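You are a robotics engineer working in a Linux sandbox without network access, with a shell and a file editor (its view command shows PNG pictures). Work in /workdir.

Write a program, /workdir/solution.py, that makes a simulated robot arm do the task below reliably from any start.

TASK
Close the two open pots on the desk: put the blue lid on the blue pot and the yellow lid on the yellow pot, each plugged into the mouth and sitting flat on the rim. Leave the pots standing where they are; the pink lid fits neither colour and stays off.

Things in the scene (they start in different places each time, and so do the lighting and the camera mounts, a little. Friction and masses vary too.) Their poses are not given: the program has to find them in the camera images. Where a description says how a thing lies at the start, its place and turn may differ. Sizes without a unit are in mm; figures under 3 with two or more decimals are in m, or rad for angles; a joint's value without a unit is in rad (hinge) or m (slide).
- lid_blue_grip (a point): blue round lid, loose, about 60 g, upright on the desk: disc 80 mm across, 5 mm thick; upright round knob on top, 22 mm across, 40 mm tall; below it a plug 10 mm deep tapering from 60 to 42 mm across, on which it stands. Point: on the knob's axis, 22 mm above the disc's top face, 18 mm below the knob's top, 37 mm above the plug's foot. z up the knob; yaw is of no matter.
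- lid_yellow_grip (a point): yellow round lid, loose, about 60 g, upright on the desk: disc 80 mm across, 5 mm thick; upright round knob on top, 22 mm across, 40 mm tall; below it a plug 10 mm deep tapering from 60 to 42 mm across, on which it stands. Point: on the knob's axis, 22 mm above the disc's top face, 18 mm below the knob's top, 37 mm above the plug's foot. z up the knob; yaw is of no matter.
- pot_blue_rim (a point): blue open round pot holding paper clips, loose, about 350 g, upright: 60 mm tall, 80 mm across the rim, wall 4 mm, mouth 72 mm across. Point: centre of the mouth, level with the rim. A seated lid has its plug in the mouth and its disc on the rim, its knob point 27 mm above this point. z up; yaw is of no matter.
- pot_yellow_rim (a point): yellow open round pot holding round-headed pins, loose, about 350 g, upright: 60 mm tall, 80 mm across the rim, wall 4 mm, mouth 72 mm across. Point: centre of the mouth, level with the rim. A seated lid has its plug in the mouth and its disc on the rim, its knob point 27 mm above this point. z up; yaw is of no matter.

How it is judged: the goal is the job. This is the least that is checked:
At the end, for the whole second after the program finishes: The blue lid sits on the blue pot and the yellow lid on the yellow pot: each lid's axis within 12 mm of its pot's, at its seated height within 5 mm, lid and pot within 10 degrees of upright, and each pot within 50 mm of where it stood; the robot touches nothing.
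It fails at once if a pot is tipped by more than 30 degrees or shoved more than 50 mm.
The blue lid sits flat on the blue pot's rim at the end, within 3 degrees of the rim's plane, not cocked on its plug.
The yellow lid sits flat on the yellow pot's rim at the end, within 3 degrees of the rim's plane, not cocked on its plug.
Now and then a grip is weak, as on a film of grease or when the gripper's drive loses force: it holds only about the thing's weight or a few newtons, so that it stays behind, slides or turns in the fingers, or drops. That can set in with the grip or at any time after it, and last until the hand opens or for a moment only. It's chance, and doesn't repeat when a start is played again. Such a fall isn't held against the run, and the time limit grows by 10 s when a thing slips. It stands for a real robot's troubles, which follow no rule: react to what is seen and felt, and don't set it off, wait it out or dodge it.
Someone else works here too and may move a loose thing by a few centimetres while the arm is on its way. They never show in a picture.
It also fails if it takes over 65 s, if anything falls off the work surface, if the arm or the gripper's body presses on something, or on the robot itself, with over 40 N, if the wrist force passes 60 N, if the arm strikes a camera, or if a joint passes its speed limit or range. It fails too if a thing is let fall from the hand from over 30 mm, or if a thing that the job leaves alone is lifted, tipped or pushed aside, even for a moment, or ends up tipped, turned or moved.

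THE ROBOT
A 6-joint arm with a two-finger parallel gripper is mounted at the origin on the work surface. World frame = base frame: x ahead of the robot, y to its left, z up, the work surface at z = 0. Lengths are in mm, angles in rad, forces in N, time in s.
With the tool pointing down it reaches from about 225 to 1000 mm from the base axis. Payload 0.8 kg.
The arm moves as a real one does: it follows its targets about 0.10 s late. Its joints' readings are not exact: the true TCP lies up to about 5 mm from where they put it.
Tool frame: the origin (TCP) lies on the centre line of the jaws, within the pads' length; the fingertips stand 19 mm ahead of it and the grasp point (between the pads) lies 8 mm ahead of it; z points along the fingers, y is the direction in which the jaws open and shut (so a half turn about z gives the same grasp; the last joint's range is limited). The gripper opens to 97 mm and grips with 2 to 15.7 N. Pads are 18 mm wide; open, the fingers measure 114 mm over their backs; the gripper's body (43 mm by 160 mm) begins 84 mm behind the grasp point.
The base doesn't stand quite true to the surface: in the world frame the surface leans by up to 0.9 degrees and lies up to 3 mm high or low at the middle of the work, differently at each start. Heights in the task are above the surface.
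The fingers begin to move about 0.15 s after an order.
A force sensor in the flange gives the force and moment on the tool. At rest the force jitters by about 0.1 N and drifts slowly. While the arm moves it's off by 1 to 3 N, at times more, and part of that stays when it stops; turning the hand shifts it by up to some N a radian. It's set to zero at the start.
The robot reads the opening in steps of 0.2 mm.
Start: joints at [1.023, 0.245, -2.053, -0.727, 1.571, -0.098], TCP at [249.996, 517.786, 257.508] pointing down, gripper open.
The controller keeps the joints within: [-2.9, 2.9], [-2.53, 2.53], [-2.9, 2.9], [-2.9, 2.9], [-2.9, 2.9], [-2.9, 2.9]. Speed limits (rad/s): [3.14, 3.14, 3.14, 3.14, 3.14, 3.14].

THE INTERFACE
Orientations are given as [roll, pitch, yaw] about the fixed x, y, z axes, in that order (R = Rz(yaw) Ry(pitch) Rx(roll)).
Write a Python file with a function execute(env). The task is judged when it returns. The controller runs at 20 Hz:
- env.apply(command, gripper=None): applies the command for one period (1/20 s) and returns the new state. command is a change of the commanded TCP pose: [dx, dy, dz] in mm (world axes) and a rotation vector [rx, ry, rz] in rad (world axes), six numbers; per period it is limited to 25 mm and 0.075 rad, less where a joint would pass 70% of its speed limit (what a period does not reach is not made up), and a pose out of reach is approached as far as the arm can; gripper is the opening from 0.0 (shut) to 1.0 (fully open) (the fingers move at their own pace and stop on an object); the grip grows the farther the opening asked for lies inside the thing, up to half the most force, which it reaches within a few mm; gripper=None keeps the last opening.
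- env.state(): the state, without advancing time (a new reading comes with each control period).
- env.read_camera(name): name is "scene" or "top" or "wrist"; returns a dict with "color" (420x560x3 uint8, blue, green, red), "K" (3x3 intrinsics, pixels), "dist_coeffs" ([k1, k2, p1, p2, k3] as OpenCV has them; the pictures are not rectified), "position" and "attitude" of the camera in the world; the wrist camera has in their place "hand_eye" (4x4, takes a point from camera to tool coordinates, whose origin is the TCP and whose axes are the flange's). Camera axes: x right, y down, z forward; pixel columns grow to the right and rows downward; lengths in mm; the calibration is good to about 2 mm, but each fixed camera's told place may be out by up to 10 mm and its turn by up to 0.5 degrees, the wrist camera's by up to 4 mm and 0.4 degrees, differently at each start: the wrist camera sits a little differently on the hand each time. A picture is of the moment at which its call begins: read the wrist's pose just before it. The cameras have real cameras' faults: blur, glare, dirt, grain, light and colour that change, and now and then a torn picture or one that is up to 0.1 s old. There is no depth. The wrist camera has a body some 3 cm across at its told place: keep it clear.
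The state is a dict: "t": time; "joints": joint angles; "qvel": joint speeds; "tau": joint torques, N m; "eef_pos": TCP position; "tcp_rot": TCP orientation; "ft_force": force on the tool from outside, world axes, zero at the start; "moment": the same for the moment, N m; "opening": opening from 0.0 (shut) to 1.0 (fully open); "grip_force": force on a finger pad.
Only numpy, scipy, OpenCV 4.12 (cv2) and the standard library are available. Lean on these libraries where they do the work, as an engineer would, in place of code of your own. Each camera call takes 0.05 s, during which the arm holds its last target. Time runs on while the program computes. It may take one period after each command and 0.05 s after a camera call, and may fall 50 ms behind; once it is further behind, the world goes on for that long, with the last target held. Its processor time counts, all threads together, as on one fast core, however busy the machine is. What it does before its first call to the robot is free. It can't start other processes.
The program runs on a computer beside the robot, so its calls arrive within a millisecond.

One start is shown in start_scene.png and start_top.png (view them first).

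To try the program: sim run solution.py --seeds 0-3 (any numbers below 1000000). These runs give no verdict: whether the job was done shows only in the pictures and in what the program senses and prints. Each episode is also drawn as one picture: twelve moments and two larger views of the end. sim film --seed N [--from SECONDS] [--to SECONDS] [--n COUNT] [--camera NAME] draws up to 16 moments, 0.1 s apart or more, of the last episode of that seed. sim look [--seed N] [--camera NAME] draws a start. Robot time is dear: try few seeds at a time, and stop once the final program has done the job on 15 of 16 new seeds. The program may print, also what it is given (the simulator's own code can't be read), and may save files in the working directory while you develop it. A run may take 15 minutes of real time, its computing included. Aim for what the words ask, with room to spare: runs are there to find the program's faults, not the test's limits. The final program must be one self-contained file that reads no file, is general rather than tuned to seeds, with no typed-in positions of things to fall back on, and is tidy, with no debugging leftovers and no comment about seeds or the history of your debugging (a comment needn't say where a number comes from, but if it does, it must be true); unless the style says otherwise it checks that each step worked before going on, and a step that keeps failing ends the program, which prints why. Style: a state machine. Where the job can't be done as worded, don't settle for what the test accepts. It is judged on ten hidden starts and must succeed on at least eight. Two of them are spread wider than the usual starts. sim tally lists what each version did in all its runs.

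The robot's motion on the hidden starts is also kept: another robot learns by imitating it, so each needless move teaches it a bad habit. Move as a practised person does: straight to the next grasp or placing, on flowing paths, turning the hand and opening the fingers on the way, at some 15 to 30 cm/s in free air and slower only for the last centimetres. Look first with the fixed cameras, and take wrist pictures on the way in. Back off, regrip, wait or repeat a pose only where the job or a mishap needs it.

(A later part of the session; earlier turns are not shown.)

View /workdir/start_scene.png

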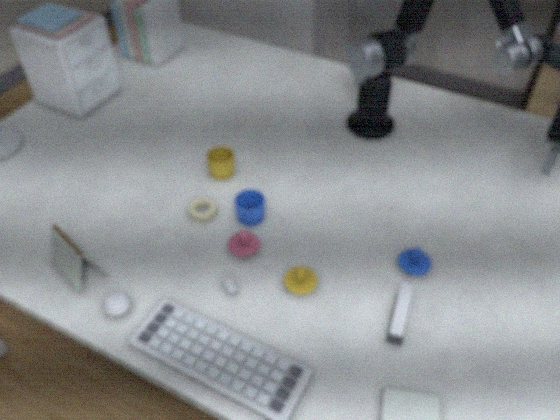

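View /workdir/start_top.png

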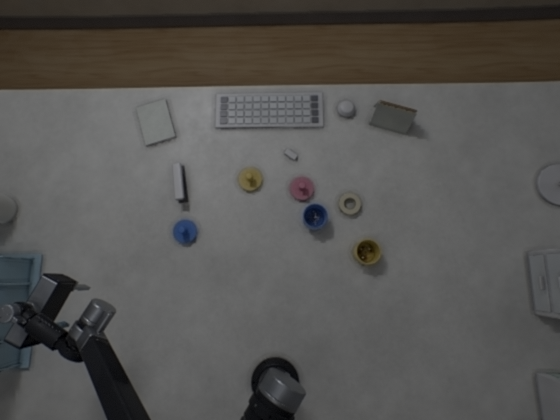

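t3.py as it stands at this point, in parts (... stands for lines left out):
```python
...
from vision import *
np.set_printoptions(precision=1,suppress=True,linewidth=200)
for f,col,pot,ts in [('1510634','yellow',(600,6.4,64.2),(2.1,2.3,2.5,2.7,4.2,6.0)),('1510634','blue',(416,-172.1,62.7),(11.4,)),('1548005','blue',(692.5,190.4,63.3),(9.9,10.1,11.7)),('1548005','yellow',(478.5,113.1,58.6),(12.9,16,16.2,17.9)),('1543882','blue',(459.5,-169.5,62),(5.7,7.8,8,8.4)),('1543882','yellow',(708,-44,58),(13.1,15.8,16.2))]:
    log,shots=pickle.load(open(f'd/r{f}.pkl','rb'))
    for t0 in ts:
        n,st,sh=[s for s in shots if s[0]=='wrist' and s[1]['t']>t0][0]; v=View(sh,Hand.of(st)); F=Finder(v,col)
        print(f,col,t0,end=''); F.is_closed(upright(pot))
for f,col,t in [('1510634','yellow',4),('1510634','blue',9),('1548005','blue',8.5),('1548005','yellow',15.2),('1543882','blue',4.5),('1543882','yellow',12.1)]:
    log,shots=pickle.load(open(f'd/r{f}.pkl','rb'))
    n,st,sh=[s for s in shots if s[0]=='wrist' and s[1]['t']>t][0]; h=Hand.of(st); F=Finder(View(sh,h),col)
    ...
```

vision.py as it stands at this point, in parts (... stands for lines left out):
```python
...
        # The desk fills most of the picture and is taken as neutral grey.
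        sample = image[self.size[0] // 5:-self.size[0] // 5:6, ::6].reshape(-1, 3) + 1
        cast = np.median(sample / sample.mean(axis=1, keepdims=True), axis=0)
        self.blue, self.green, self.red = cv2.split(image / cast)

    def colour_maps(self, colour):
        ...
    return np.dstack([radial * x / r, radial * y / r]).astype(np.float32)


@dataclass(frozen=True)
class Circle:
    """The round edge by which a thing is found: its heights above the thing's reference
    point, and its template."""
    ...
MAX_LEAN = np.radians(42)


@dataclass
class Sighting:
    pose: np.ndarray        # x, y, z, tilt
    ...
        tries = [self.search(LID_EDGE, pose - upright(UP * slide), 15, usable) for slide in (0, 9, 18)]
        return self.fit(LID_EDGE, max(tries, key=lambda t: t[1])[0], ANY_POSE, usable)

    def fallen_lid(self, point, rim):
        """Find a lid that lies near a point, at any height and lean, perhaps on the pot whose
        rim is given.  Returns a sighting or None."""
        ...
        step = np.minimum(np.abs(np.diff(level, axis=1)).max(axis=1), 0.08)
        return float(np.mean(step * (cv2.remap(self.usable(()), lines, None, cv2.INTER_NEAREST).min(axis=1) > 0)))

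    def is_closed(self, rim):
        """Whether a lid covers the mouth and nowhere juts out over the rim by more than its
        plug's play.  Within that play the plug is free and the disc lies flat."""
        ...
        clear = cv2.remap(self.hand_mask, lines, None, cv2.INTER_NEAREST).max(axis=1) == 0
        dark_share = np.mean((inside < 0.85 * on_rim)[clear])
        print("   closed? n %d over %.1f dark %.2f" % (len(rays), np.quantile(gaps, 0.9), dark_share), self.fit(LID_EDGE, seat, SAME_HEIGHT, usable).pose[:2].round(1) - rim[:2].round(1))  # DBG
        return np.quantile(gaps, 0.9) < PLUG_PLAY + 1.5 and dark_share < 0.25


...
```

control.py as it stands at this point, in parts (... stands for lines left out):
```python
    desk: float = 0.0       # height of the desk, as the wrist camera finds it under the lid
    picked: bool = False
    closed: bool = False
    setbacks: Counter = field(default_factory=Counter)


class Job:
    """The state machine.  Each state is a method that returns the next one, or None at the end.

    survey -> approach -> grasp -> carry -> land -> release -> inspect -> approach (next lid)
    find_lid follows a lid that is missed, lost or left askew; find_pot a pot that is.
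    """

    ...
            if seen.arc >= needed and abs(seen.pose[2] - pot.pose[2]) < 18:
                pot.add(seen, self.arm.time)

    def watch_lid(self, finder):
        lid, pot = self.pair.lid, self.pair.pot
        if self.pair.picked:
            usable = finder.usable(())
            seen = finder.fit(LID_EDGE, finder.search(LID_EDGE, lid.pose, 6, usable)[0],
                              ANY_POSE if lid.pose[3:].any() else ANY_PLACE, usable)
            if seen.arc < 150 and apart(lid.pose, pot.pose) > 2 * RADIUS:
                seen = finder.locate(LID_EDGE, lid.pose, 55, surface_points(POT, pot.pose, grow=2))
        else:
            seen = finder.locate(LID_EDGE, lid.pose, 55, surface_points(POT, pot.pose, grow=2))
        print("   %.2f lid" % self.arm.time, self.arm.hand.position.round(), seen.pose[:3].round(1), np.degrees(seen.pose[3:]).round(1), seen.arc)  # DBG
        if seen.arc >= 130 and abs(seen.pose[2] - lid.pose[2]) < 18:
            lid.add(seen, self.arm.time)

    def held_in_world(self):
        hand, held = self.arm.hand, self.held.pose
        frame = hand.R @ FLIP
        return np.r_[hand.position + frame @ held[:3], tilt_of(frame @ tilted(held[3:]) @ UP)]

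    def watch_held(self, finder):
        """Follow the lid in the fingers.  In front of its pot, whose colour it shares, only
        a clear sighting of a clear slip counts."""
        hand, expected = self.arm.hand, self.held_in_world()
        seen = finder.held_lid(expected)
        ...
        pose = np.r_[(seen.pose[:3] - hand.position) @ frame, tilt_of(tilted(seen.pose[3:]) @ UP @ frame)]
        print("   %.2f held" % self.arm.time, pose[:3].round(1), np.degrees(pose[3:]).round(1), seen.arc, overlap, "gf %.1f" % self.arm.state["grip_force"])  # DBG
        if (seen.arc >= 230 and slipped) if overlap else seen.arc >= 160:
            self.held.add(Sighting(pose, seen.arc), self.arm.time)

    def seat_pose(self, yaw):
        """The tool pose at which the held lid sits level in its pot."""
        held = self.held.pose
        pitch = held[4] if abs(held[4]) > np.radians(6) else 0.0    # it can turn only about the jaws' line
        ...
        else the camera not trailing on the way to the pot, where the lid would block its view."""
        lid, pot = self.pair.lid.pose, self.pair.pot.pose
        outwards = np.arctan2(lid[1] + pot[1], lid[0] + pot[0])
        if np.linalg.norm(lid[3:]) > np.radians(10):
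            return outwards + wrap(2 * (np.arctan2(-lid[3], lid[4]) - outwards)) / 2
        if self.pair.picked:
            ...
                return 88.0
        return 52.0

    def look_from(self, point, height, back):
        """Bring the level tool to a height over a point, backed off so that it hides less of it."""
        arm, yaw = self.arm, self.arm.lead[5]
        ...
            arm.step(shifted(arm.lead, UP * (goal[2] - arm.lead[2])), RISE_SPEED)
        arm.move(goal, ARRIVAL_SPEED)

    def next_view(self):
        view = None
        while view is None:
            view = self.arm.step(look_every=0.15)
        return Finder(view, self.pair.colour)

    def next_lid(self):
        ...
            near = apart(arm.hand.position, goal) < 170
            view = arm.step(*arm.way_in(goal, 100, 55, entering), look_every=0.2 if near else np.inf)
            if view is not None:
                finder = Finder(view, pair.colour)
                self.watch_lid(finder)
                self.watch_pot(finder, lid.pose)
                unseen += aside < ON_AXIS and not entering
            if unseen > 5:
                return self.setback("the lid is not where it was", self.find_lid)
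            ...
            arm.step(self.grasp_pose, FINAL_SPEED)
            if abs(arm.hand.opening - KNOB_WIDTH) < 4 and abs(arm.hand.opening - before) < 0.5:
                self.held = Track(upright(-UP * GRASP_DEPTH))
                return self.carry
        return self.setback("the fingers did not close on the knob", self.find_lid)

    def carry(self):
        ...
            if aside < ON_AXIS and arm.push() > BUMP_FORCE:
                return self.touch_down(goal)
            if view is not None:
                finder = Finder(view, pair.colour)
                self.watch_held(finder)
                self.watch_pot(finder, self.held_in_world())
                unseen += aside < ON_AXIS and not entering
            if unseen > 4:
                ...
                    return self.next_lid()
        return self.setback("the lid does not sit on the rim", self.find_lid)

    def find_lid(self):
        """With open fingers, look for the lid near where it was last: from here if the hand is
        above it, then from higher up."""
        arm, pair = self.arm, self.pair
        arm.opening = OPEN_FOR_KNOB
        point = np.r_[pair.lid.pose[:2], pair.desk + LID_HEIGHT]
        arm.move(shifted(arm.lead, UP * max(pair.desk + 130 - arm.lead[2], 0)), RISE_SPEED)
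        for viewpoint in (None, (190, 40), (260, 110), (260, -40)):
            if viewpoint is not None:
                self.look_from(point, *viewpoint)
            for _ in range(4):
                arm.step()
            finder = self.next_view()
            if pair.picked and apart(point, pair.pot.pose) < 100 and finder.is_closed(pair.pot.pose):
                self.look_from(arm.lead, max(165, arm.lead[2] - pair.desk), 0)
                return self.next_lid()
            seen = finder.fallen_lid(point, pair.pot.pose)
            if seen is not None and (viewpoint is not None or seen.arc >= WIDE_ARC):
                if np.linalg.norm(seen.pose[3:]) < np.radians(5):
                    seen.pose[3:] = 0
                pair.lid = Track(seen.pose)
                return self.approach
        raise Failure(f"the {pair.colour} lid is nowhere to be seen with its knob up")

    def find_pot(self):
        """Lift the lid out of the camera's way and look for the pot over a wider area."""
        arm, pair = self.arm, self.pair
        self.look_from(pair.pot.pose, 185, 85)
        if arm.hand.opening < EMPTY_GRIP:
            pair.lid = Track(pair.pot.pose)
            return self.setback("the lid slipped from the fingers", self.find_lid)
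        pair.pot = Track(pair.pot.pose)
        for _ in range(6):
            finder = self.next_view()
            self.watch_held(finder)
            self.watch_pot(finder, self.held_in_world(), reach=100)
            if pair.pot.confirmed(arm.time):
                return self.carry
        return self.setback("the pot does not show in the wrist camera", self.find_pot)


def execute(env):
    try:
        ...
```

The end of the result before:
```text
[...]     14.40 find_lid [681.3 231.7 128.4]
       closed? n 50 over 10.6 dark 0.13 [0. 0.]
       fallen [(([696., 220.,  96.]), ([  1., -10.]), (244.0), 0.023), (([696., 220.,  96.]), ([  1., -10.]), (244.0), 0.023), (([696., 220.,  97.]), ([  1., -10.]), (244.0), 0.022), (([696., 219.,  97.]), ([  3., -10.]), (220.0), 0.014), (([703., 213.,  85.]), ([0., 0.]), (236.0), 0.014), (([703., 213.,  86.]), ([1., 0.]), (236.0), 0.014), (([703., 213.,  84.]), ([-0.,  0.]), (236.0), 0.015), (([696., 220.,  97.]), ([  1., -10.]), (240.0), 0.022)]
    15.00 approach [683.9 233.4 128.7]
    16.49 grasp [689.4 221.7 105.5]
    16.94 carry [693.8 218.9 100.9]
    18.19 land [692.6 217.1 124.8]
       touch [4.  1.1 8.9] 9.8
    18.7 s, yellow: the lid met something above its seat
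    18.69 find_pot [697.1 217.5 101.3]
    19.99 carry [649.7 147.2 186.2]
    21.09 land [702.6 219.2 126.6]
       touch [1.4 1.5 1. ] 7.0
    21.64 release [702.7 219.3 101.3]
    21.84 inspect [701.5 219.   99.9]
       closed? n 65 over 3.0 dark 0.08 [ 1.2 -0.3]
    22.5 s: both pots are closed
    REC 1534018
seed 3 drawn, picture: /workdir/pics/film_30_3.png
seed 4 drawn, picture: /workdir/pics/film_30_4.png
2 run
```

```bash
cd /workdir; cat > s2.py <<'E'
import sys,pickle
from vision import *
ims=[]
for a in sys.argv[1:]:
    f,*ts=a.split(':')
    log,shots=pickle.load(open(f'd/r{f}.pkl','rb')); W=[s for s in shots if s[0]=='wrist']
    for t in ts:
        n,st,sh=min(W,key=lambda s:abs(s[1]['t']-float(t))); im=cv2.resize(sh['color'][80:380,150:450],None,fx=1.6,fy=1.6,interpolation=cv2.INTER_CUBIC)
        cv2.putText(im,f+' %.2f'%st['t'],(10,25),0,.7,(0,0,255),2); ims.append(im)
while len(ims)%4: ims.append(ims[0]*0)
cv2.imwrite('d/a.png',np.vstack([np.hstack(ims[i:i+4]) for i in range(0,len(ims),4)]))
E
python3 s2.py 1532439:5.6:6.1:6.5:7.5:10.1:15.8 1534018:8.3:14.7:16.4:18.1:19.8:22.2
```

View /workdir/d/a.png

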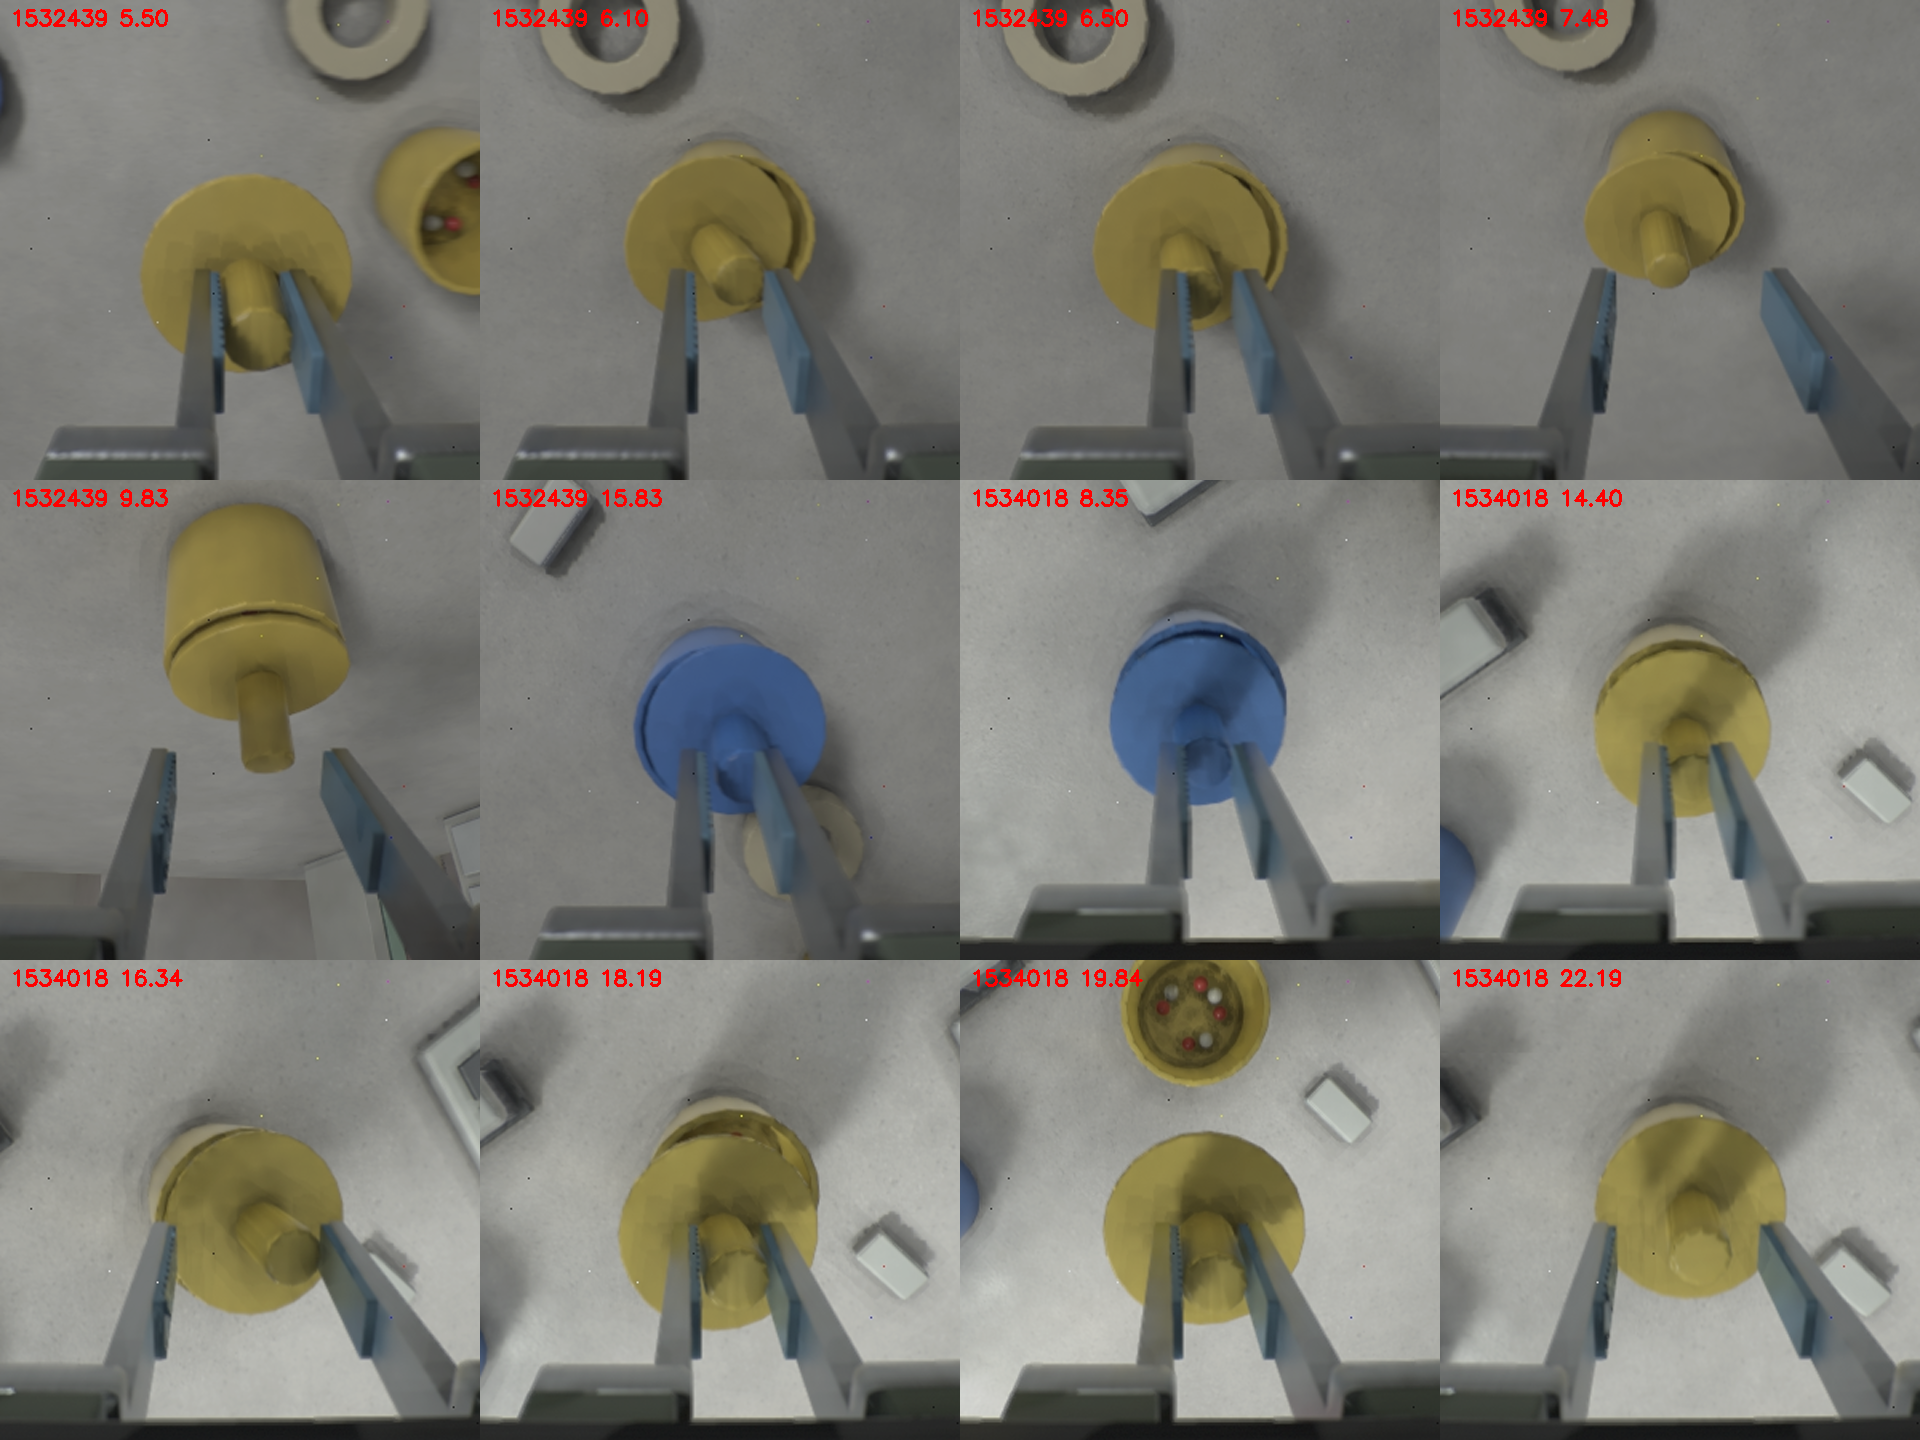

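```bash
cd /workdir; python3 - <<'E'
s=open('vision.py').read()
a=s.index('    def fallen_lid('); b=s.index('    def is_closed(')
s=s[:a]+'''    def lid_guesses(self, point, rim):
        """Likely poses, at any height and lean, of a lid near a point and perhaps on the pot
        whose rim is given."""
        usable = self.usable(())
        cv2.polylines(usable, [self.spokes(rim, 0, [RADIUS]).round().astype(np.int32)], True, 0, 5)
        tilts = np.vstack([[0, 0], 0.4 * SPOKES[::15, :2]])
        tries = [self.search(LID_EDGE, np.r_[point + UP * rise, tilt], 110, usable)
                 for rise, tilt in product((0, 25, 50), tilts)]
        return [pose for pose, _ in sorted(tries, key=lambda t: -t[1])[:8]]

'''+s[b:]
s=s.replace("< PLUG_PLAY + 1.5 and dark_share < 0.25","< PLUG_PLAY - 0.5 and dark_share < 0.35")
s=s.replace('''@dataclass
class Hand''','''def fallen_lid(finders, point, rim):
    """Pose of a lid that lies near a point, or None.  In one view two leans give its disc the
    same outline, so the pose must fit two views from different sides."""
    first, second = ((finder, finder.usable(())) for finder in finders)
    found = []
    for (one, one_usable), (other, other_usable) in ((first, second), (second, first)):
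        for guess in one.lid_guesses(point, rim):
            a = one.fit(LID_EDGE, guess, ANY_POSE, one_usable, windows=(7.0, 5.0, 3.0))
            if a.arc < 130:
                continue
            b = other.fit(LID_EDGE, a.pose, ANY_POSE, other_usable)
            pose, difference = (a.pose + b.pose) / 2, a.pose - b.pose
            disc = pose[:3] + tilted(pose[3:]) @ UP * LID_EDGE.high
            mismatch = np.linalg.norm(difference[:3]) + RADIUS * np.linalg.norm(difference[3:])
            print("     guess", pose[:3].round(), np.degrees(pose[3:]).round(), a.arc, b.arc, round(mismatch, 1), np.linalg.norm(disc[:2] - rim[:2]).round(1))  # DBG
            if (b.arc >= 130 and mismatch < 15 and np.linalg.norm(pose[3:]) < MAX_LEAN
                    and np.linalg.norm(disc[:2] - rim[:2]) > 3):
                found.append((a.arc + b.arc - 8 * mismatch, pose))
    return max(found, key=lambda f: f[0])[1] if found else None


@dataclass
class Hand''')
s=s.replace("self.blue, self.green, self.red = cv2.split(image / cast)","self.blue, self.green, self.red = cv2.split(image / cast)")
open('vision.py','w').write(s)

s=open('control.py').read()
a=s.index('    def watch_lid('); b=s.index('    def held_in_world(')
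s=s[:a]+'''    def watch_lid(self, finder):
        """Follow the lid.  One that lies on its pot is only refined, lest the rim pass for it."""
        lid, pot = self.pair.lid, self.pair.pot
        if self.pair.lid_on_pot():
            seen = finder.locate(LID_EDGE, lid.pose, 3, ())
            seen.arc *= apart(seen.pose, lid.pose) < 4
        else:
            seen = finder.locate(LID_EDGE, lid.pose, 55, surface_points(POT, pot.pose, grow=2))
            self.watch_pot(finder, seen.pose if seen.arc >= 130 else lid.pose)
        print("   %.2f lid" % self.arm.time, self.arm.hand.position.round(), seen.pose[:3].round(1), np.degrees(seen.pose[3:]).round(1), seen.arc)  # DBG
        if seen.arc >= 130 and abs(seen.pose[2] - lid.pose[2]) < 18:
            lid.add(seen, self.arm.time)

'''+s[b:]
s=s.replace('''    setbacks: Counter = field(default_factory=Counter)
''','''    setbacks: Counter = field(default_factory=Counter)

    def lid_on_pot(self):
        return apart(self.lid.pose, self.pot.pose) < 70
''')
s=s.replace("""                finder = Finder(view, pair.colour)
                self.watch_lid(finder)
                self.watch_pot(finder, lid.pose)
""","""                self.watch_lid(Finder(view, pair.colour))
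""")
s=s.replace('''    def watch_held(self, finder):
        """Follow the lid in the fingers.  In front of its pot, whose colour it shares, only
        a clear sighting of a clear slip counts."""''','''    def watch_held(self, finder, pot_reach=55):
        """Follow the lid in the fingers, and the pot while the lid is seen to be there.  In front
        of the pot, whose colour the lid shares, only a clear sighting of a clear slip counts."""''')
s=s.replace("""            self.held.add(Sighting(pose, seen.arc), self.arm.time)
""","""            self.held.add(Sighting(pose, seen.arc), self.arm.time)
        if seen.arc >= 130 and seen.pose[2] > hand.position[2] - FINGERTIP - KNOB_TOP:
            self.watch_pot(finder, seen.pose if slipped else expected, pot_reach)
""")
s=s.replace("""                finder = Finder(view, pair.colour)
                self.watch_held(finder)
                self.watch_pot(finder, self.held_in_world())
""","""                self.watch_held(Finder(view, pair.colour))
""")
s=s.replace("""            finder = self.next_view()
            self.watch_held(finder)
            self.watch_pot(finder, self.held_in_world(), reach=100)
""","""            self.watch_held(self.next_view(), pot_reach=100)
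""")
s=s.replace("""                return self.carry
        return self.setback("the fingers did""","""                return self.find_pot if pair.lid_on_pot() else self.carry
        return self.setback("the fingers did""")
s=s.replace("np.linalg.norm(lid[3:]) > np.radians(10)","np.linalg.norm(lid[3:]) > np.radians(12)")
a=s.index('    def look_from('); b=s.index('    def next_view(')
s=s[:a]+'''    def look_from(self, point, height, back, aside=0.0):
        """Bring the level tool to a height over a point, backed off so that it hides less of it."""
        arm, yaw = self.arm, self.arm.lead[5]
        goal = np.r_[point[:2], self.pair.desk + height, 0, 0, yaw]
        goal = shifted(goal, tool_rotation(goal) @ [-back, aside, 0])
        while arm.lead[2] < self.pair.desk + 160:
            arm.step(shifted(arm.lead, UP * 10), RISE_SPEED)
        arm.move(goal, ARRIVAL_SPEED)

'''+s[b:]
a=s.index('    def find_lid('); b=s.index('    def find_pot(')
s=s[:a]+'''    def find_lid(self):
        """Open the fingers and look for the lid below.  Most often it stands on the desk there."""
        arm, pair = self.arm, self.pair
        arm.opening = OPEN_FOR_KNOB
        expected = upright(np.r_[pair.lid.pose[:2], pair.desk + LID_HEIGHT])
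        if pair.lid_on_pot():
            return self.search_lid
        goal = shifted(arm.lead, UP * max(pair.desk + 120 - arm.lead[2], 0))
        while arm.hand.opening < OPEN_FOR_KNOB - 10 or np.linalg.norm(arm.command - goal) > 1:
            self.elapsed()
            arm.step(goal, RISE_SPEED)
        finder = self.next_view()
        seen = finder.locate(LID_EDGE, expected, 90, surface_points(POT, pair.pot.pose, grow=2))
        print("   quick", seen.pose[:3].round(1), seen.arc)  # DBG
        if seen.arc < 220 or abs(seen.pose[2] - expected[2]) > 8:
            return self.search_lid
        pair.lid = Track(seen.pose)
        return self.approach

    def search_lid(self):
        """Look from two sides for a lid that leans on something or lies on a pot."""
        pair = self.pair
        point, rim = np.r_[pair.lid.pose[:2], pair.desk + LID_HEIGHT], pair.pot.pose
        self.look_from(point, 180, 65)
        finders = [self.next_view()]
        if pair.picked and apart(point, rim) < 110 and finders[0].is_closed(rim):
            return self.next_lid()
        self.look_from(point, 180, 65, -110 * (-1) ** sum(pair.setbacks.values()))
        finders.append(self.next_view())
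        pose = fallen_lid(finders, point, rim)
        if pose is not None:
            pair.lid = Track(pose if np.linalg.norm(pose[3:]) > np.radians(6) else upright(pose[:3]))
            return self.approach
        top = View(self.env.read_camera("top"))
        for contrast, ray, _ in round_spots(top, pair.colour, 2):
            spot = top.at_height(ray, point[2])[0]
            if contrast > 0.2 and apart(spot, rim) > 60:
                pair.lid = Track(upright(spot))
        return self.setback("the lid is not to be seen with its knob up", self.search_lid)

'''+s[b:]
s=s.replace('''    find_lid follows a lid that is missed, lost or left askew; find_pot a pot that is.''','''    A lid that is missed, lost or left askew leads to find_lid and, if need be, search_lid;
    a pot that is not where it was leads to find_pot.''')
s=s.replace('''        view = None
        while view is None:
            view = self.arm.step(look_every=0.15)
        return Finder(view, self.pair.colour)''','''        """A wrist picture, taken once the hand has caught up with its command."""
        for _ in range(2):
            self.arm.step()
        return Finder(self.arm.step(look_every=0.0), self.pair.colour)''')
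open('control.py','w').write(s)
E
cat > f.sh <<'E'
grep -v -e ' pot \[.*\] [0-9.]*$' -e ' held \[' -e ' lid \[' | sed 's/array//g;s/np.float64//g' | cut -c1-260
E
(cat vision.py control.py hook.py rec.py; echo "DROP_AT=(125,100)") > drop.py; sim run drop.py --seeds 3,4,5 > d/o.txt 2>&1; sh f.sh < d/o.txt
```

```text
seed 3: ran (24.88 s, 2.58 s of it while the program computed)
  peaks (forces smoothed over 0.04 s; joint_speed as a share of its limit): {'wrist_N': 2.32, 'joint_speed': 0.42}; upsets: ['lid_blue was moved 25 mm at 2.3 s']
  printed:
    0.00 survey [249.8 517.4 256.7]
    [('yellow', ([391., 214.]), ([ 534., -334.])), ('blue', ([536., -56.]), ([ 684., -165.]))]
    0.00 approach [249.8 517.4 256.7]
    2.60 grasp [393.9 222.2  47.6]
    3.05 carry [393.3 221.8  42.6]
    EMULATED DROP 5.5
    6.0 s, yellow: the lid slipped from the fingers
    6.05 find_lid [ 534.1 -317.6  140.7]
    6.05 search_lid [ 534.1 -317.6  140.7]
       closed? n 90 over 0.2 dark 0.82 [-0.1  0.5]
         guess [ 497. -212.   54.] [-3.  8.] 360.0 152.0 32.7 124.0
         guess [ 498. -212.   54.] [-1.  8.] 360.0 272.0 37.3 123.9
         guess [ 497. -212.   54.] [-3.  8.] 360.0 156.0 32.5 124.0
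         guess [ 497. -212.   54.] [-3.  8.] 360.0 152.0 32.8 124.0
         guess [ 497. -212.   54.] [-2.  8.] 360.0 152.0 33.8 124.1
         guess [ 498. -234.   44.] [51. 11.] 360.0 360.0 2.7 120.3
         guess [ 497. -210.   54.] [-7.  7.] 360.0 116.0 23.9 124.0
         guess [ 497. -212.   54.] [-3.  8.] 360.0 152.0 32.7 124.0
         guess [ 499. -218.   53.] [16. 12.] 360.0 108.0 6.7 124.7
         guess [ 498. -213.   54.] [2. 9.] 360.0 216.0 35.7 124.2
         guess [ 499. -218.   57.] [16. 11.] 360.0 152.0 12.5 124.5
         guess [ 495. -207.   46.] [-8.  5.] 172.0 360.0 28.1 126.7
         guess [ 499. -218.   53.] [16. 12.] 360.0 100.0 5.5 124.7
         guess [ 498. -213.   53.] [-0.  9.] 360.0 172.0 38.2 123.6
         guess [ 498. -213.   54.] [1. 9.] 360.0 224.0 37.3 124.0
         guess [ 498. -212.   53.] [-2.  9.] 360.0 212.0 41.2 123.6
    8.20 approach [ 497.9 -440.1  178.4]
    11.5 s, yellow: the lid is not where it was
    11.53 find_lid [ 513.5 -236.9  116.1]
       quick [ 492.3 -207.6   34.6] 68.0
    11.88 search_lid [ 513.9 -237.1  117.7]
         guess [ 496. -207.   72.] [-38.  -3.] 132.0 32.0 5.8 115.8
         guess [ 486. -195.   16.] [-36. -10.] 144.0 88.0 5.9 130.6
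         guess [ 501. -236.   45.] [52. 10.] 328.0 276.0 2.2 117.8
         guess [ 499. -191.   46.] [-55.   2.] 336.0 84.0 20.2 126.5
         guess [ 501. -192.   22.] [-40.   3.] 148.0 76.0 22.2 129.0
         guess [ 535. -353.  -31.] [11.  9.] 164.0 28.0 31.3 20.0
         guess [ 562. -305.   60.] [-33.  37.] 136.0 68.0 7.8 17.2
         guess [ 544. -294.   92.] [-24. -23.] 132.0 0.0 0.0 29.9
         guess [ 543. -325.   30.] [-15.   7.] 136.0 136.0 15.1 3.2
    14.3 s, yellow: the lid is not to be seen with its knob up
    14.28 search_lid [ 553.9 -103.3  178.2]
         guess [ 488. -196.   23.] [-31. -15.] 148.0 140.0 28.7 129.3
         guess [ 495. -225.   18.] [39. -0.] 132.0 176.0 22.8 125.8
         guess [ 497. -193.   31.] [-46.  -9.] 328.0 88.0 39.2 126.4
         guess [ 490. -197.   47.] [-41. -19.] 336.0 196.0 35.4 125.2
         guess [ 501. -234.   46.] [52. 10.] 336.0 340.0 1.5 118.6
         guess [ 501. -234.   46.] [52. 10.] 228.0 340.0 1.8 118.6
         guess [ 483. -199.   46.] [-30. -32.] 340.0 40.0 7.0 126.8
         guess [ 501. -234.   46.] [52. 10.] 340.0 340.0 1.5 118.6
         guess [ 483. -199.   42.] [-30. -32.] 340.0 44.0 15.5 126.9
         guess [ 483. -199.   40.] [-31. -31.] 340.0 40.0 19.7 126.7
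         guess [ 501. -234.   46.] [51. 10.] 340.0 344.0 1.6 118.6
    17.3 s, yellow: the lid is not to be seen with its knob up
    17.26 search_lid [ 366.4 -225.8  178.4]
         guess [ 486. -196.   12.] [-39.  -7.] 136.0 88.0 4.2 129.1
         guess [ 501. -236.   45.] [52. 10.] 336.0 276.0 2.4 117.7
         guess [ 498. -190.   45.] [-57.  -3.] 332.0 48.0 14.4 126.3
         guess [ 501. -236.   45.] [52. 10.] 336.0 272.0 2.4 117.7
         guess [ 498. -190.   45.] [-57.  -4.] 336.0 44.0 13.7 126.4
    20.2 s, yellow: the lid is not to be seen with its knob up
    20.16 search_lid [549.1 -94.8 178.2]
         guess [ 490. -197.   47.] [-42. -19.] 336.0 200.0 35.6 125.2
         guess [ 489. -197.   47.] [-41. -19.] 336.0 208.0 36.4 125.2
         guess [ 501. -235.   46.] [52. 10.] 340.0 340.0 1.5 118.6
         guess [ 489. -197.   47.] [-41. -19.] 336.0 208.0 36.1 125.2
         guess [ 501. -235.   46.] [52. 10.] 332.0 344.0 1.4 118.6
         guess [ 483. -199.   41.] [-30. -31.] 336.0 60.0 18.1 127.0
         guess [ 501. -235.   46.] [52. 10.] 340.0 340.0 1.6 118.6
         guess [ 483. -199.   43.] [-30. -31.] 340.0 60.0 13.4 127.1
         guess [ 483. -199.   44.] [-31. -31.] 340.0 64.0 12.1 127.1
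         guess [ 501. -235.   46.] [52. 10.] 344.0 336.0 1.5 118.6
    23.0 s, yellow: the lid is not to be seen with its knob up
    Stopped: yellow: the lid is not to be seen with its knob up, 4 times
    REC 1532439
seed 4: ran (21.07 s, 1.93 s of it while the program computed)
  peaks (forces smoothed over 0.04 s; joint_speed as a share of its limit): {'wrist_N': 1.7, 'joint_speed': 0.23}
  printed:
    0.00 survey [249.7 517.4 256.7]
    [('blue', ([ 428., -308.]), ([470., 229.])), ('yellow', ([ 597., -125.]), ([673., 228.]))]
    0.00 approach [249.7 517.4 256.7]
    4.55 grasp [ 439.9 -316.    50.2]
    5.00 carry [ 440.1 -316.3   47. ]
    EMULATED DROP 7.35
    7.9 s, blue: the lid slipped from the fingers
    7.90 find_lid [470.  213.7 143.7]
    7.90 search_lid [470.  213.7 143.7]
       closed? n 90 over 0.1 dark 0.87 [1.4 0.9]
         guess [485. 225.  89.] [-4. 16.] 196.0 292.0 45.8 6.6
         guess [498. 226. 101.] [-11.  35.] 168.0 104.0 12.7 12.9
         guess [480. 200. 111.] [42. -4.] 164.0 96.0 6.9 14.9
         guess [483. 227.  86.] [-11.  14.] 196.0 340.0 38.8 5.8
    10.1 s, blue: the lid is not to be seen with its knob up
    10.10 search_lid [523.   97.  182.6]
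       closed? n 90 over 0.2 dark 0.84 [1.5 0.7]
         guess [452. 229.  93.] [  8. -32.] 212.0 116.0 14.6 11.1
         guess [475. 227.  82.] [0. 0.] 360.0 360.0 2.3 2.2
         guess [442. 230. 110.] [ 14. -42.] 172.0 84.0 11.1 18.0
         guess [461. 257. 117.] [-46.   2.] 168.0 88.0 9.1 20.0
         guess [466. 226.  70.] [  6. -16.] 144.0 360.0 40.8 2.6
         guess [472. 230.  18.] [-12. -20.] 156.0 0.0 0.0 6.0
         guess [475. 227.  82.] [0. 0.] 360.0 360.0 2.3 2.2
         guess [434. 231. 140.] [ 27. -41.] 144.0 0.0 0.0 28.5
    12.9 s, blue: the lid is not to be seen with its knob up
    12.88 search_lid [342.6 223.8 182.8]
         guess [393.  53.  47.] [ 38. -36.] 344.0 292.0 2.5 174.4
         guess [421.  86.  41.] [-42.  33.] 320.0 40.0 15.1 166.5
         guess [393.  53.  47.] [ 38. -37.] 344.0 276.0 2.5 174.4
         guess [393.  53.  46.] [ 38. -36.] 296.0 336.0 3.9 174.5
         guess [393.  53.  47.] [ 38. -36.] 300.0 344.0 3.0 174.4
    16.3 s, blue: the lid is not to be seen with its knob up
    16.29 search_lid [450.2 -46.6 182.6]
         guess [420.  86.  38.] [-50.  21.] 240.0 156.0 27.0 167.4
         guess [395.  54.  48.] [ 38. -37.] 352.0 344.0 2.8 172.9
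         guess [395.  54.  47.] [ 38. -37.] 284.0 332.0 3.8 172.9
         guess [418.  88.  41.] [-51.  21.] 276.0 184.0 23.7 166.7
         guess [395.  54.  48.] [ 38. -37.] 212.0 332.0 2.5 173.0
         guess [395.  54.  48.] [ 38. -37.] 336.0 316.0 2.8 172.9
         guess [395.  54.  48.] [ 38. -37.] 340.0 336.0 2.8 172.9
         guess [417.  90.  43.] [-50.  18.] 336.0 112.0 27.1 165.2
         guess [415.  92.  44.] [-44.   9.] 292.0 84.0 26.9 161.7
    19.2 s, blue: the lid is not to be seen with its knob up
    Stopped: blue: the lid is not to be seen with its knob up, 4 times
    REC 1534018
seed 5: ran (44.98 s, 4.03 s of it while the program computed)
  peaks (forces smoothed over 0.04 s; joint_speed as a share of its limit): {'wrist_N': 1.86, 'joint_speed': 0.4}
  printed:
    0.00 survey [249.7 517.4 256.7]
    [('blue', ([590., 182.]), ([604.,  32.])), ('yellow', ([ 540., -329.]), ([434., -27.]))]
    0.00 approach [249.7 517.4 256.7]
    3.15 grasp [598.2 185.2  49.2]
    3.60 carry [596.2 184.7  44.8]
    EMULATED DROP 4.45
    5.0 s, blue: the lid slipped from the fingers
    5.00 find_lid [612.3  42.5 144.1]
    5.00 search_lid [612.3  42.5 144.1]
       closed? n 90 over 0.1 dark 0.90 [1.2 1.3]
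         guess [618. 153.  49.] [ 14. -46.] 340.0 356.0 31.3 127.7
         guess [654. 146.  48.] [31. 43.] 340.0 356.0 1.8 127.4
         guess [654. 146.  48.] [31. 43.] 340.0 356.0 1.7 127.4
         guess [654. 146.  48.] [31. 43.] 356.0 340.0 1.7 127.4
         guess [654. 146.  48.] [31. 43.] 356.0 340.0 1.8 127.4
         guess [618. 153.  49.] [ 14. -46.] 356.0 232.0 30.9 127.7
         guess [654. 146.  48.] [31. 43.] 356.0 340.0 1.7 127.4
         guess [652. 165.  17.] [29. 33.] 176.0 148.0 21.7 145.9
    7.2 s, blue: the lid is not to be seen with its knob up
    7.15 search_lid [556.7 -74.3 180.8]
         guess [618. 166.  24.] [-25. -22.] 132.0 88.0 11.8 125.0
         guess [653. 146.  53.] [29. 41.] 144.0 240.0 12.9 127.0
         guess [618. 173.  34.] [-47. -20.] 136.0 96.0 27.7 125.2
         guess [655. 145.  50.] [31. 43.] 336.0 236.0 1.3 126.2
         guess [607.  43.  32.] [-30. -10.] 212.0 164.0 4.9 0.7
         guess [608.  43.  31.] [-30.  -8.] 192.0 168.0 8.1 0.8
         guess [620.  44.  38.] [-23.  18.] 196.0 168.0 13.7 3.8
         guess [605.  55.  60.] [-24. -21.] 156.0 156.0 11.7 13.9
         guess [609.  43.  31.] [-31.  -5.] 192.0 172.0 14.8 1.0
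         guess [619.  52.  64.] [-12.  19.] 180.0 84.0 13.6 15.5
         guess [605.  51.  47.] [-29. -18.] 172.0 160.0 7.0 7.8
    10.65 approach [553.3 260.2 180.7]
    13.9 s, blue: the lid is not where it was
    13.90 find_lid [584.6  78.   98.9]
    13.90 search_lid [584.6  78.   98.9]
       closed? n 90 over 0.8 dark 0.71 [-2.1 -1.7]
         guess [612. 154.  50.] [  3. -53.] 332.0 72.0 18.0 124.3
         guess [652. 144.  49.] [32. 42.] 340.0 320.0 1.7 125.2
         guess [652. 144.  49.] [31. 43.] 340.0 312.0 1.7 125.1
         guess [652. 144.  50.] [31. 42.] 184.0 344.0 2.2 125.0
    16.6 s, blue: the lid is not to be seen with its knob up
    16.55 search_lid [475.3  46.5 181.1]
         guess [652. 142.  49.] [31. 43.] 340.0 340.0 2.1 123.1
         guess [616. 165.  35.] [-32. -35.] 328.0 84.0 37.3 122.8
         guess [615. 161.  11.] [-24. -17.] 140.0 96.0 21.7 120.5
         guess [637. 143.  10.] [19. 32.] 152.0 156.0 12.6 118.7
         guess [652. 142.  49.] [31. 43.] 328.0 340.0 2.1 123.1
         guess [615. 162.  15.] [-25. -15.] 132.0 100.0 19.6 120.8
         guess [626. 172.  45.] [-44. -16.] 332.0 44.0 17.8 126.5
         guess [652. 142.  49.] [31. 43.] 340.0 336.0 2.0 123.1
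         guess [627. 171.  44.] [-42. -18.] 200.0 48.0 22.7 126.6
         guess [652. 142.  49.] [31. 43.] 340.0 336.0 2.1 123.1
         guess [624. 171.  49.] [-39. -26.] 332.0 136.0 32.9 126.8
         guess [620. 168.  41.] [-42. -17.] 196.0 92.0 16.1 122.6
    19.83 approach [688.2 269.  180.5]
    22.4 s, blue: the lid is not where it was
    22.43 find_lid [656.4 129.5  60.5]
       quick [579.3 189.1  37. ] 92.0
    23.23 search_lid [656.1 129.5 121. ]
         guess [613.  37.  83.] [-6.  4.] 188.0 360.0 22.3 8.9
         guess [606.  50.  88.] [-23. -13.] 232.0 196.0 36.0 12.5
         guess [607.  51.  88.] [-24. -12.] 236.0 168.0 30.8 12.9
         guess [626.  52.  92.] [-20.  26.] 236.0 116.0 13.7 18.7
         guess [607.  50.  88.] [-24. -12.] 236.0 152.0 32.6 12.7
         guess [604.  48.  88.] [-18. -21.] 224.0 272.0 37.1 12.5
         guess [634.  57. 116.] [-12.  44.] 152.0 80.0 6.1 26.6
         guess [603.  58.  96.] [-24. -28.] 204.0 0.0 0.0 20.5
         guess [610.  31.  81.] [ 0. -1.] 360.0 344.0 2.8 6.9
         guess [607.  34.  81.] [-6. -6.] 360.0 340.0 22.3 6.3
         guess [607.  34.  80.] [-6. -7.] 360.0 344.0 22.0 6.3
         guess [607.  34.  80.] [-6. -6.] 360.0 344.0 22.1 6.3
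         guess [607.  34.  80.] [-6. -7.] 360.0 344.0 22.0 6.3
         guess [610.  31.  81.] [ 0. -1.] 360.0 340.0 2.5 6.9
    25.82 approach [511.6  88.7 180.9]
    27.92 grasp [610.3  31.8  94.3]
    28.4 s, blue: the fingers did not close on the knob
    28.42 find_lid [608.6  31.8  88.6]
    28.42 search_lid [608.6  31.8  88.6]
       closed? n 90 over 5.8 dark 0.69 [ 6.6 -0.1]
         guess [609.  31.  81.] [ 1. -1.] 360.0 352.0 2.3 6.3
         guess [610.  32.  81.] [-2.  1.] 360.0 352.0 10.8 6.5
         guess [609.  30.  81.] [ 2. -1.] 356.0 348.0 1.9 6.3
         guess [611.  32.  81.] [-3.  3.] 360.0 352.0 13.7 6.6
         guess [611.  32.  81.] [-2.  3.] 360.0 352.0 12.7 6.7
         guess [611.  32.  81.] [-3.  2.] 360.0 352.0 12.7 6.6
         guess [609.  30.  81.] [ 2. -1.] 356.0 352.0 1.4 6.3
         guess [609.  30.  81.] [ 1. -1.] 352.0 360.0 1.4 6.3
         guess [609.  30.  81.] [ 1. -1.] 352.0 360.0 1.4 6.3
         guess [609.  30.  81.] [ 1. -1.] 352.0 360.0 1.4 6.3
         guess [621. 160.  53.] [ -8. -35.] 348.0 280.0 36.0 129.1
         guess [609.  31.  81.] [ 1. -1.] 240.0 360.0 1.4 6.3
         guess [609.  30.  81.] [ 1. -1.] 348.0 356.0 1.4 6.3
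         guess [641.  47. 117.] [-2. 47.] 156.0 92.0 11.9 26.4
    30.87 approach [610.  159.9 180.6]
    32.99 grasp [608.9  31.3  95.6]
    33.5 s, blue: the fingers did not close on the knob
    33.49 find_lid [608.6  31.3  88.4]
    33.49 search_lid [608.6  31.3  88.4]
       closed? n 90 over 5.7 dark 0.67 [ 6.6 -0.1]
         guess [610.  32.  81.] [ 0. -0.] 356.0 360.0 2.0 6.5
         guess [611.  33.  81.] [-3.  2.] 360.0 360.0 7.9 6.8
         guess [610.  31.  81.] [ 1. -1.] 356.0 360.0 3.4 6.5
         guess [611.  33.  81.] [-3.  3.] 360.0 360.0 10.7 6.9
         guess [611.  33.  81.] [-2.  3.] 360.0 360.0 9.9 6.9
         guess [610.  31.  81.] [ 1. -1.] 356.0 360.0 3.8 6.5
         guess [611.  33.  81.] [-3.  2.] 360.0 360.0 9.4 6.8
         guess [610.  32.  81.] [ 0. -0.] 360.0 360.0 2.1 6.5
         guess [605.  22.  79.] [ 21. -10.] 360.0 356.0 40.0 6.0
         guess [610.  32.  81.] [ 1. -1.] 360.0 360.0 2.2 6.5
         guess [647.  46.  30.] [ 7. 30.] 172.0 24.0 8.4 37.2
         guess [610.  32.  81.] [ 0. -1.] 360.0 356.0 1.9 6.5
         guess [610.  32.  81.] [ 0. -1.] 360.0 360.0 2.1 6.5
         guess [610.  31.  81.] [ 1. -0.] 224.0 360.0 1.9 6.7
         guess [610.  32.  81.] [ 1. -1.] 360.0 360.0 2.1 6.5
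    35.94 approach [495.6 -28.6 180.9]
    38.13 grasp [609.9  31.8  91.8]
    38.6 s, blue: the fingers did not close on the knob
    38.58 find_lid [608.4  31.9  88.3]
    38.58 search_lid [608.4  31.9  88.3]
       closed? n 90 over 5.7 dark 0.66 [ 6.6 -0.1]
         guess [609.  31.  81.] [ 1. -1.] 356.0 352.0 1.6 6.2
         guess [611.  32.  81.] [-2.  2.] 360.0 352.0 11.7 6.5
         guess [609.  30.  81.] [ 1. -1.] 356.0 352.0 1.6 6.2
         guess [611.  32.  81.] [-2.  3.] 360.0 352.0 13.9 6.7
         guess [611.  32.  81.] [-2.  3.] 360.0 352.0 12.8 6.7
         guess [609.  30.  81.] [ 1. -1.] 356.0 352.0 1.5 6.2
         guess [609.  31.  81.] [ 0. -1.] 356.0 352.0 1.9 6.2
         guess [609.  31.  81.] [ 1. -1.] 352.0 356.0 1.1 6.2
         guess [609.  31.  81.] [ 1. -1.] 352.0 356.0 1.2 6.2
         guess [609.  31.  81.] [ 1. -1.] 352.0 356.0 1.2 6.2
         guess [623. 168.  50.] [-23. -24.] 344.0 68.0 14.1 131.0
         guess [610.  45.  88.] [-18. -12.] 220.0 284.0 46.6 13.2
         guess [609.  31.  81.] [ 1. -1.] 352.0 356.0 1.1 6.2
         guess [612.  71. 126.] [-46. -23.] 160.0 72.0 11.2 29.0
         guess [643.  45. 117.] [ 2. 48.] 156.0 88.0 10.8 27.2
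    41.03 approach [610.1 159.8 180.6]
    43.17 grasp [608.9  31.3  95.6]
    43.7 s, blue: the fingers did not close on the knob
    Stopped: blue: the fingers did not close on the knob, 4 times
    REC 1522297
seed 3 drawn, picture: /workdir/pics/film_33_3.png
seed 4 drawn, picture: /workdir/pics/film_33_4.png
seed 5 drawn, picture: /workdir/pics/film_33_5.png
3 run
```

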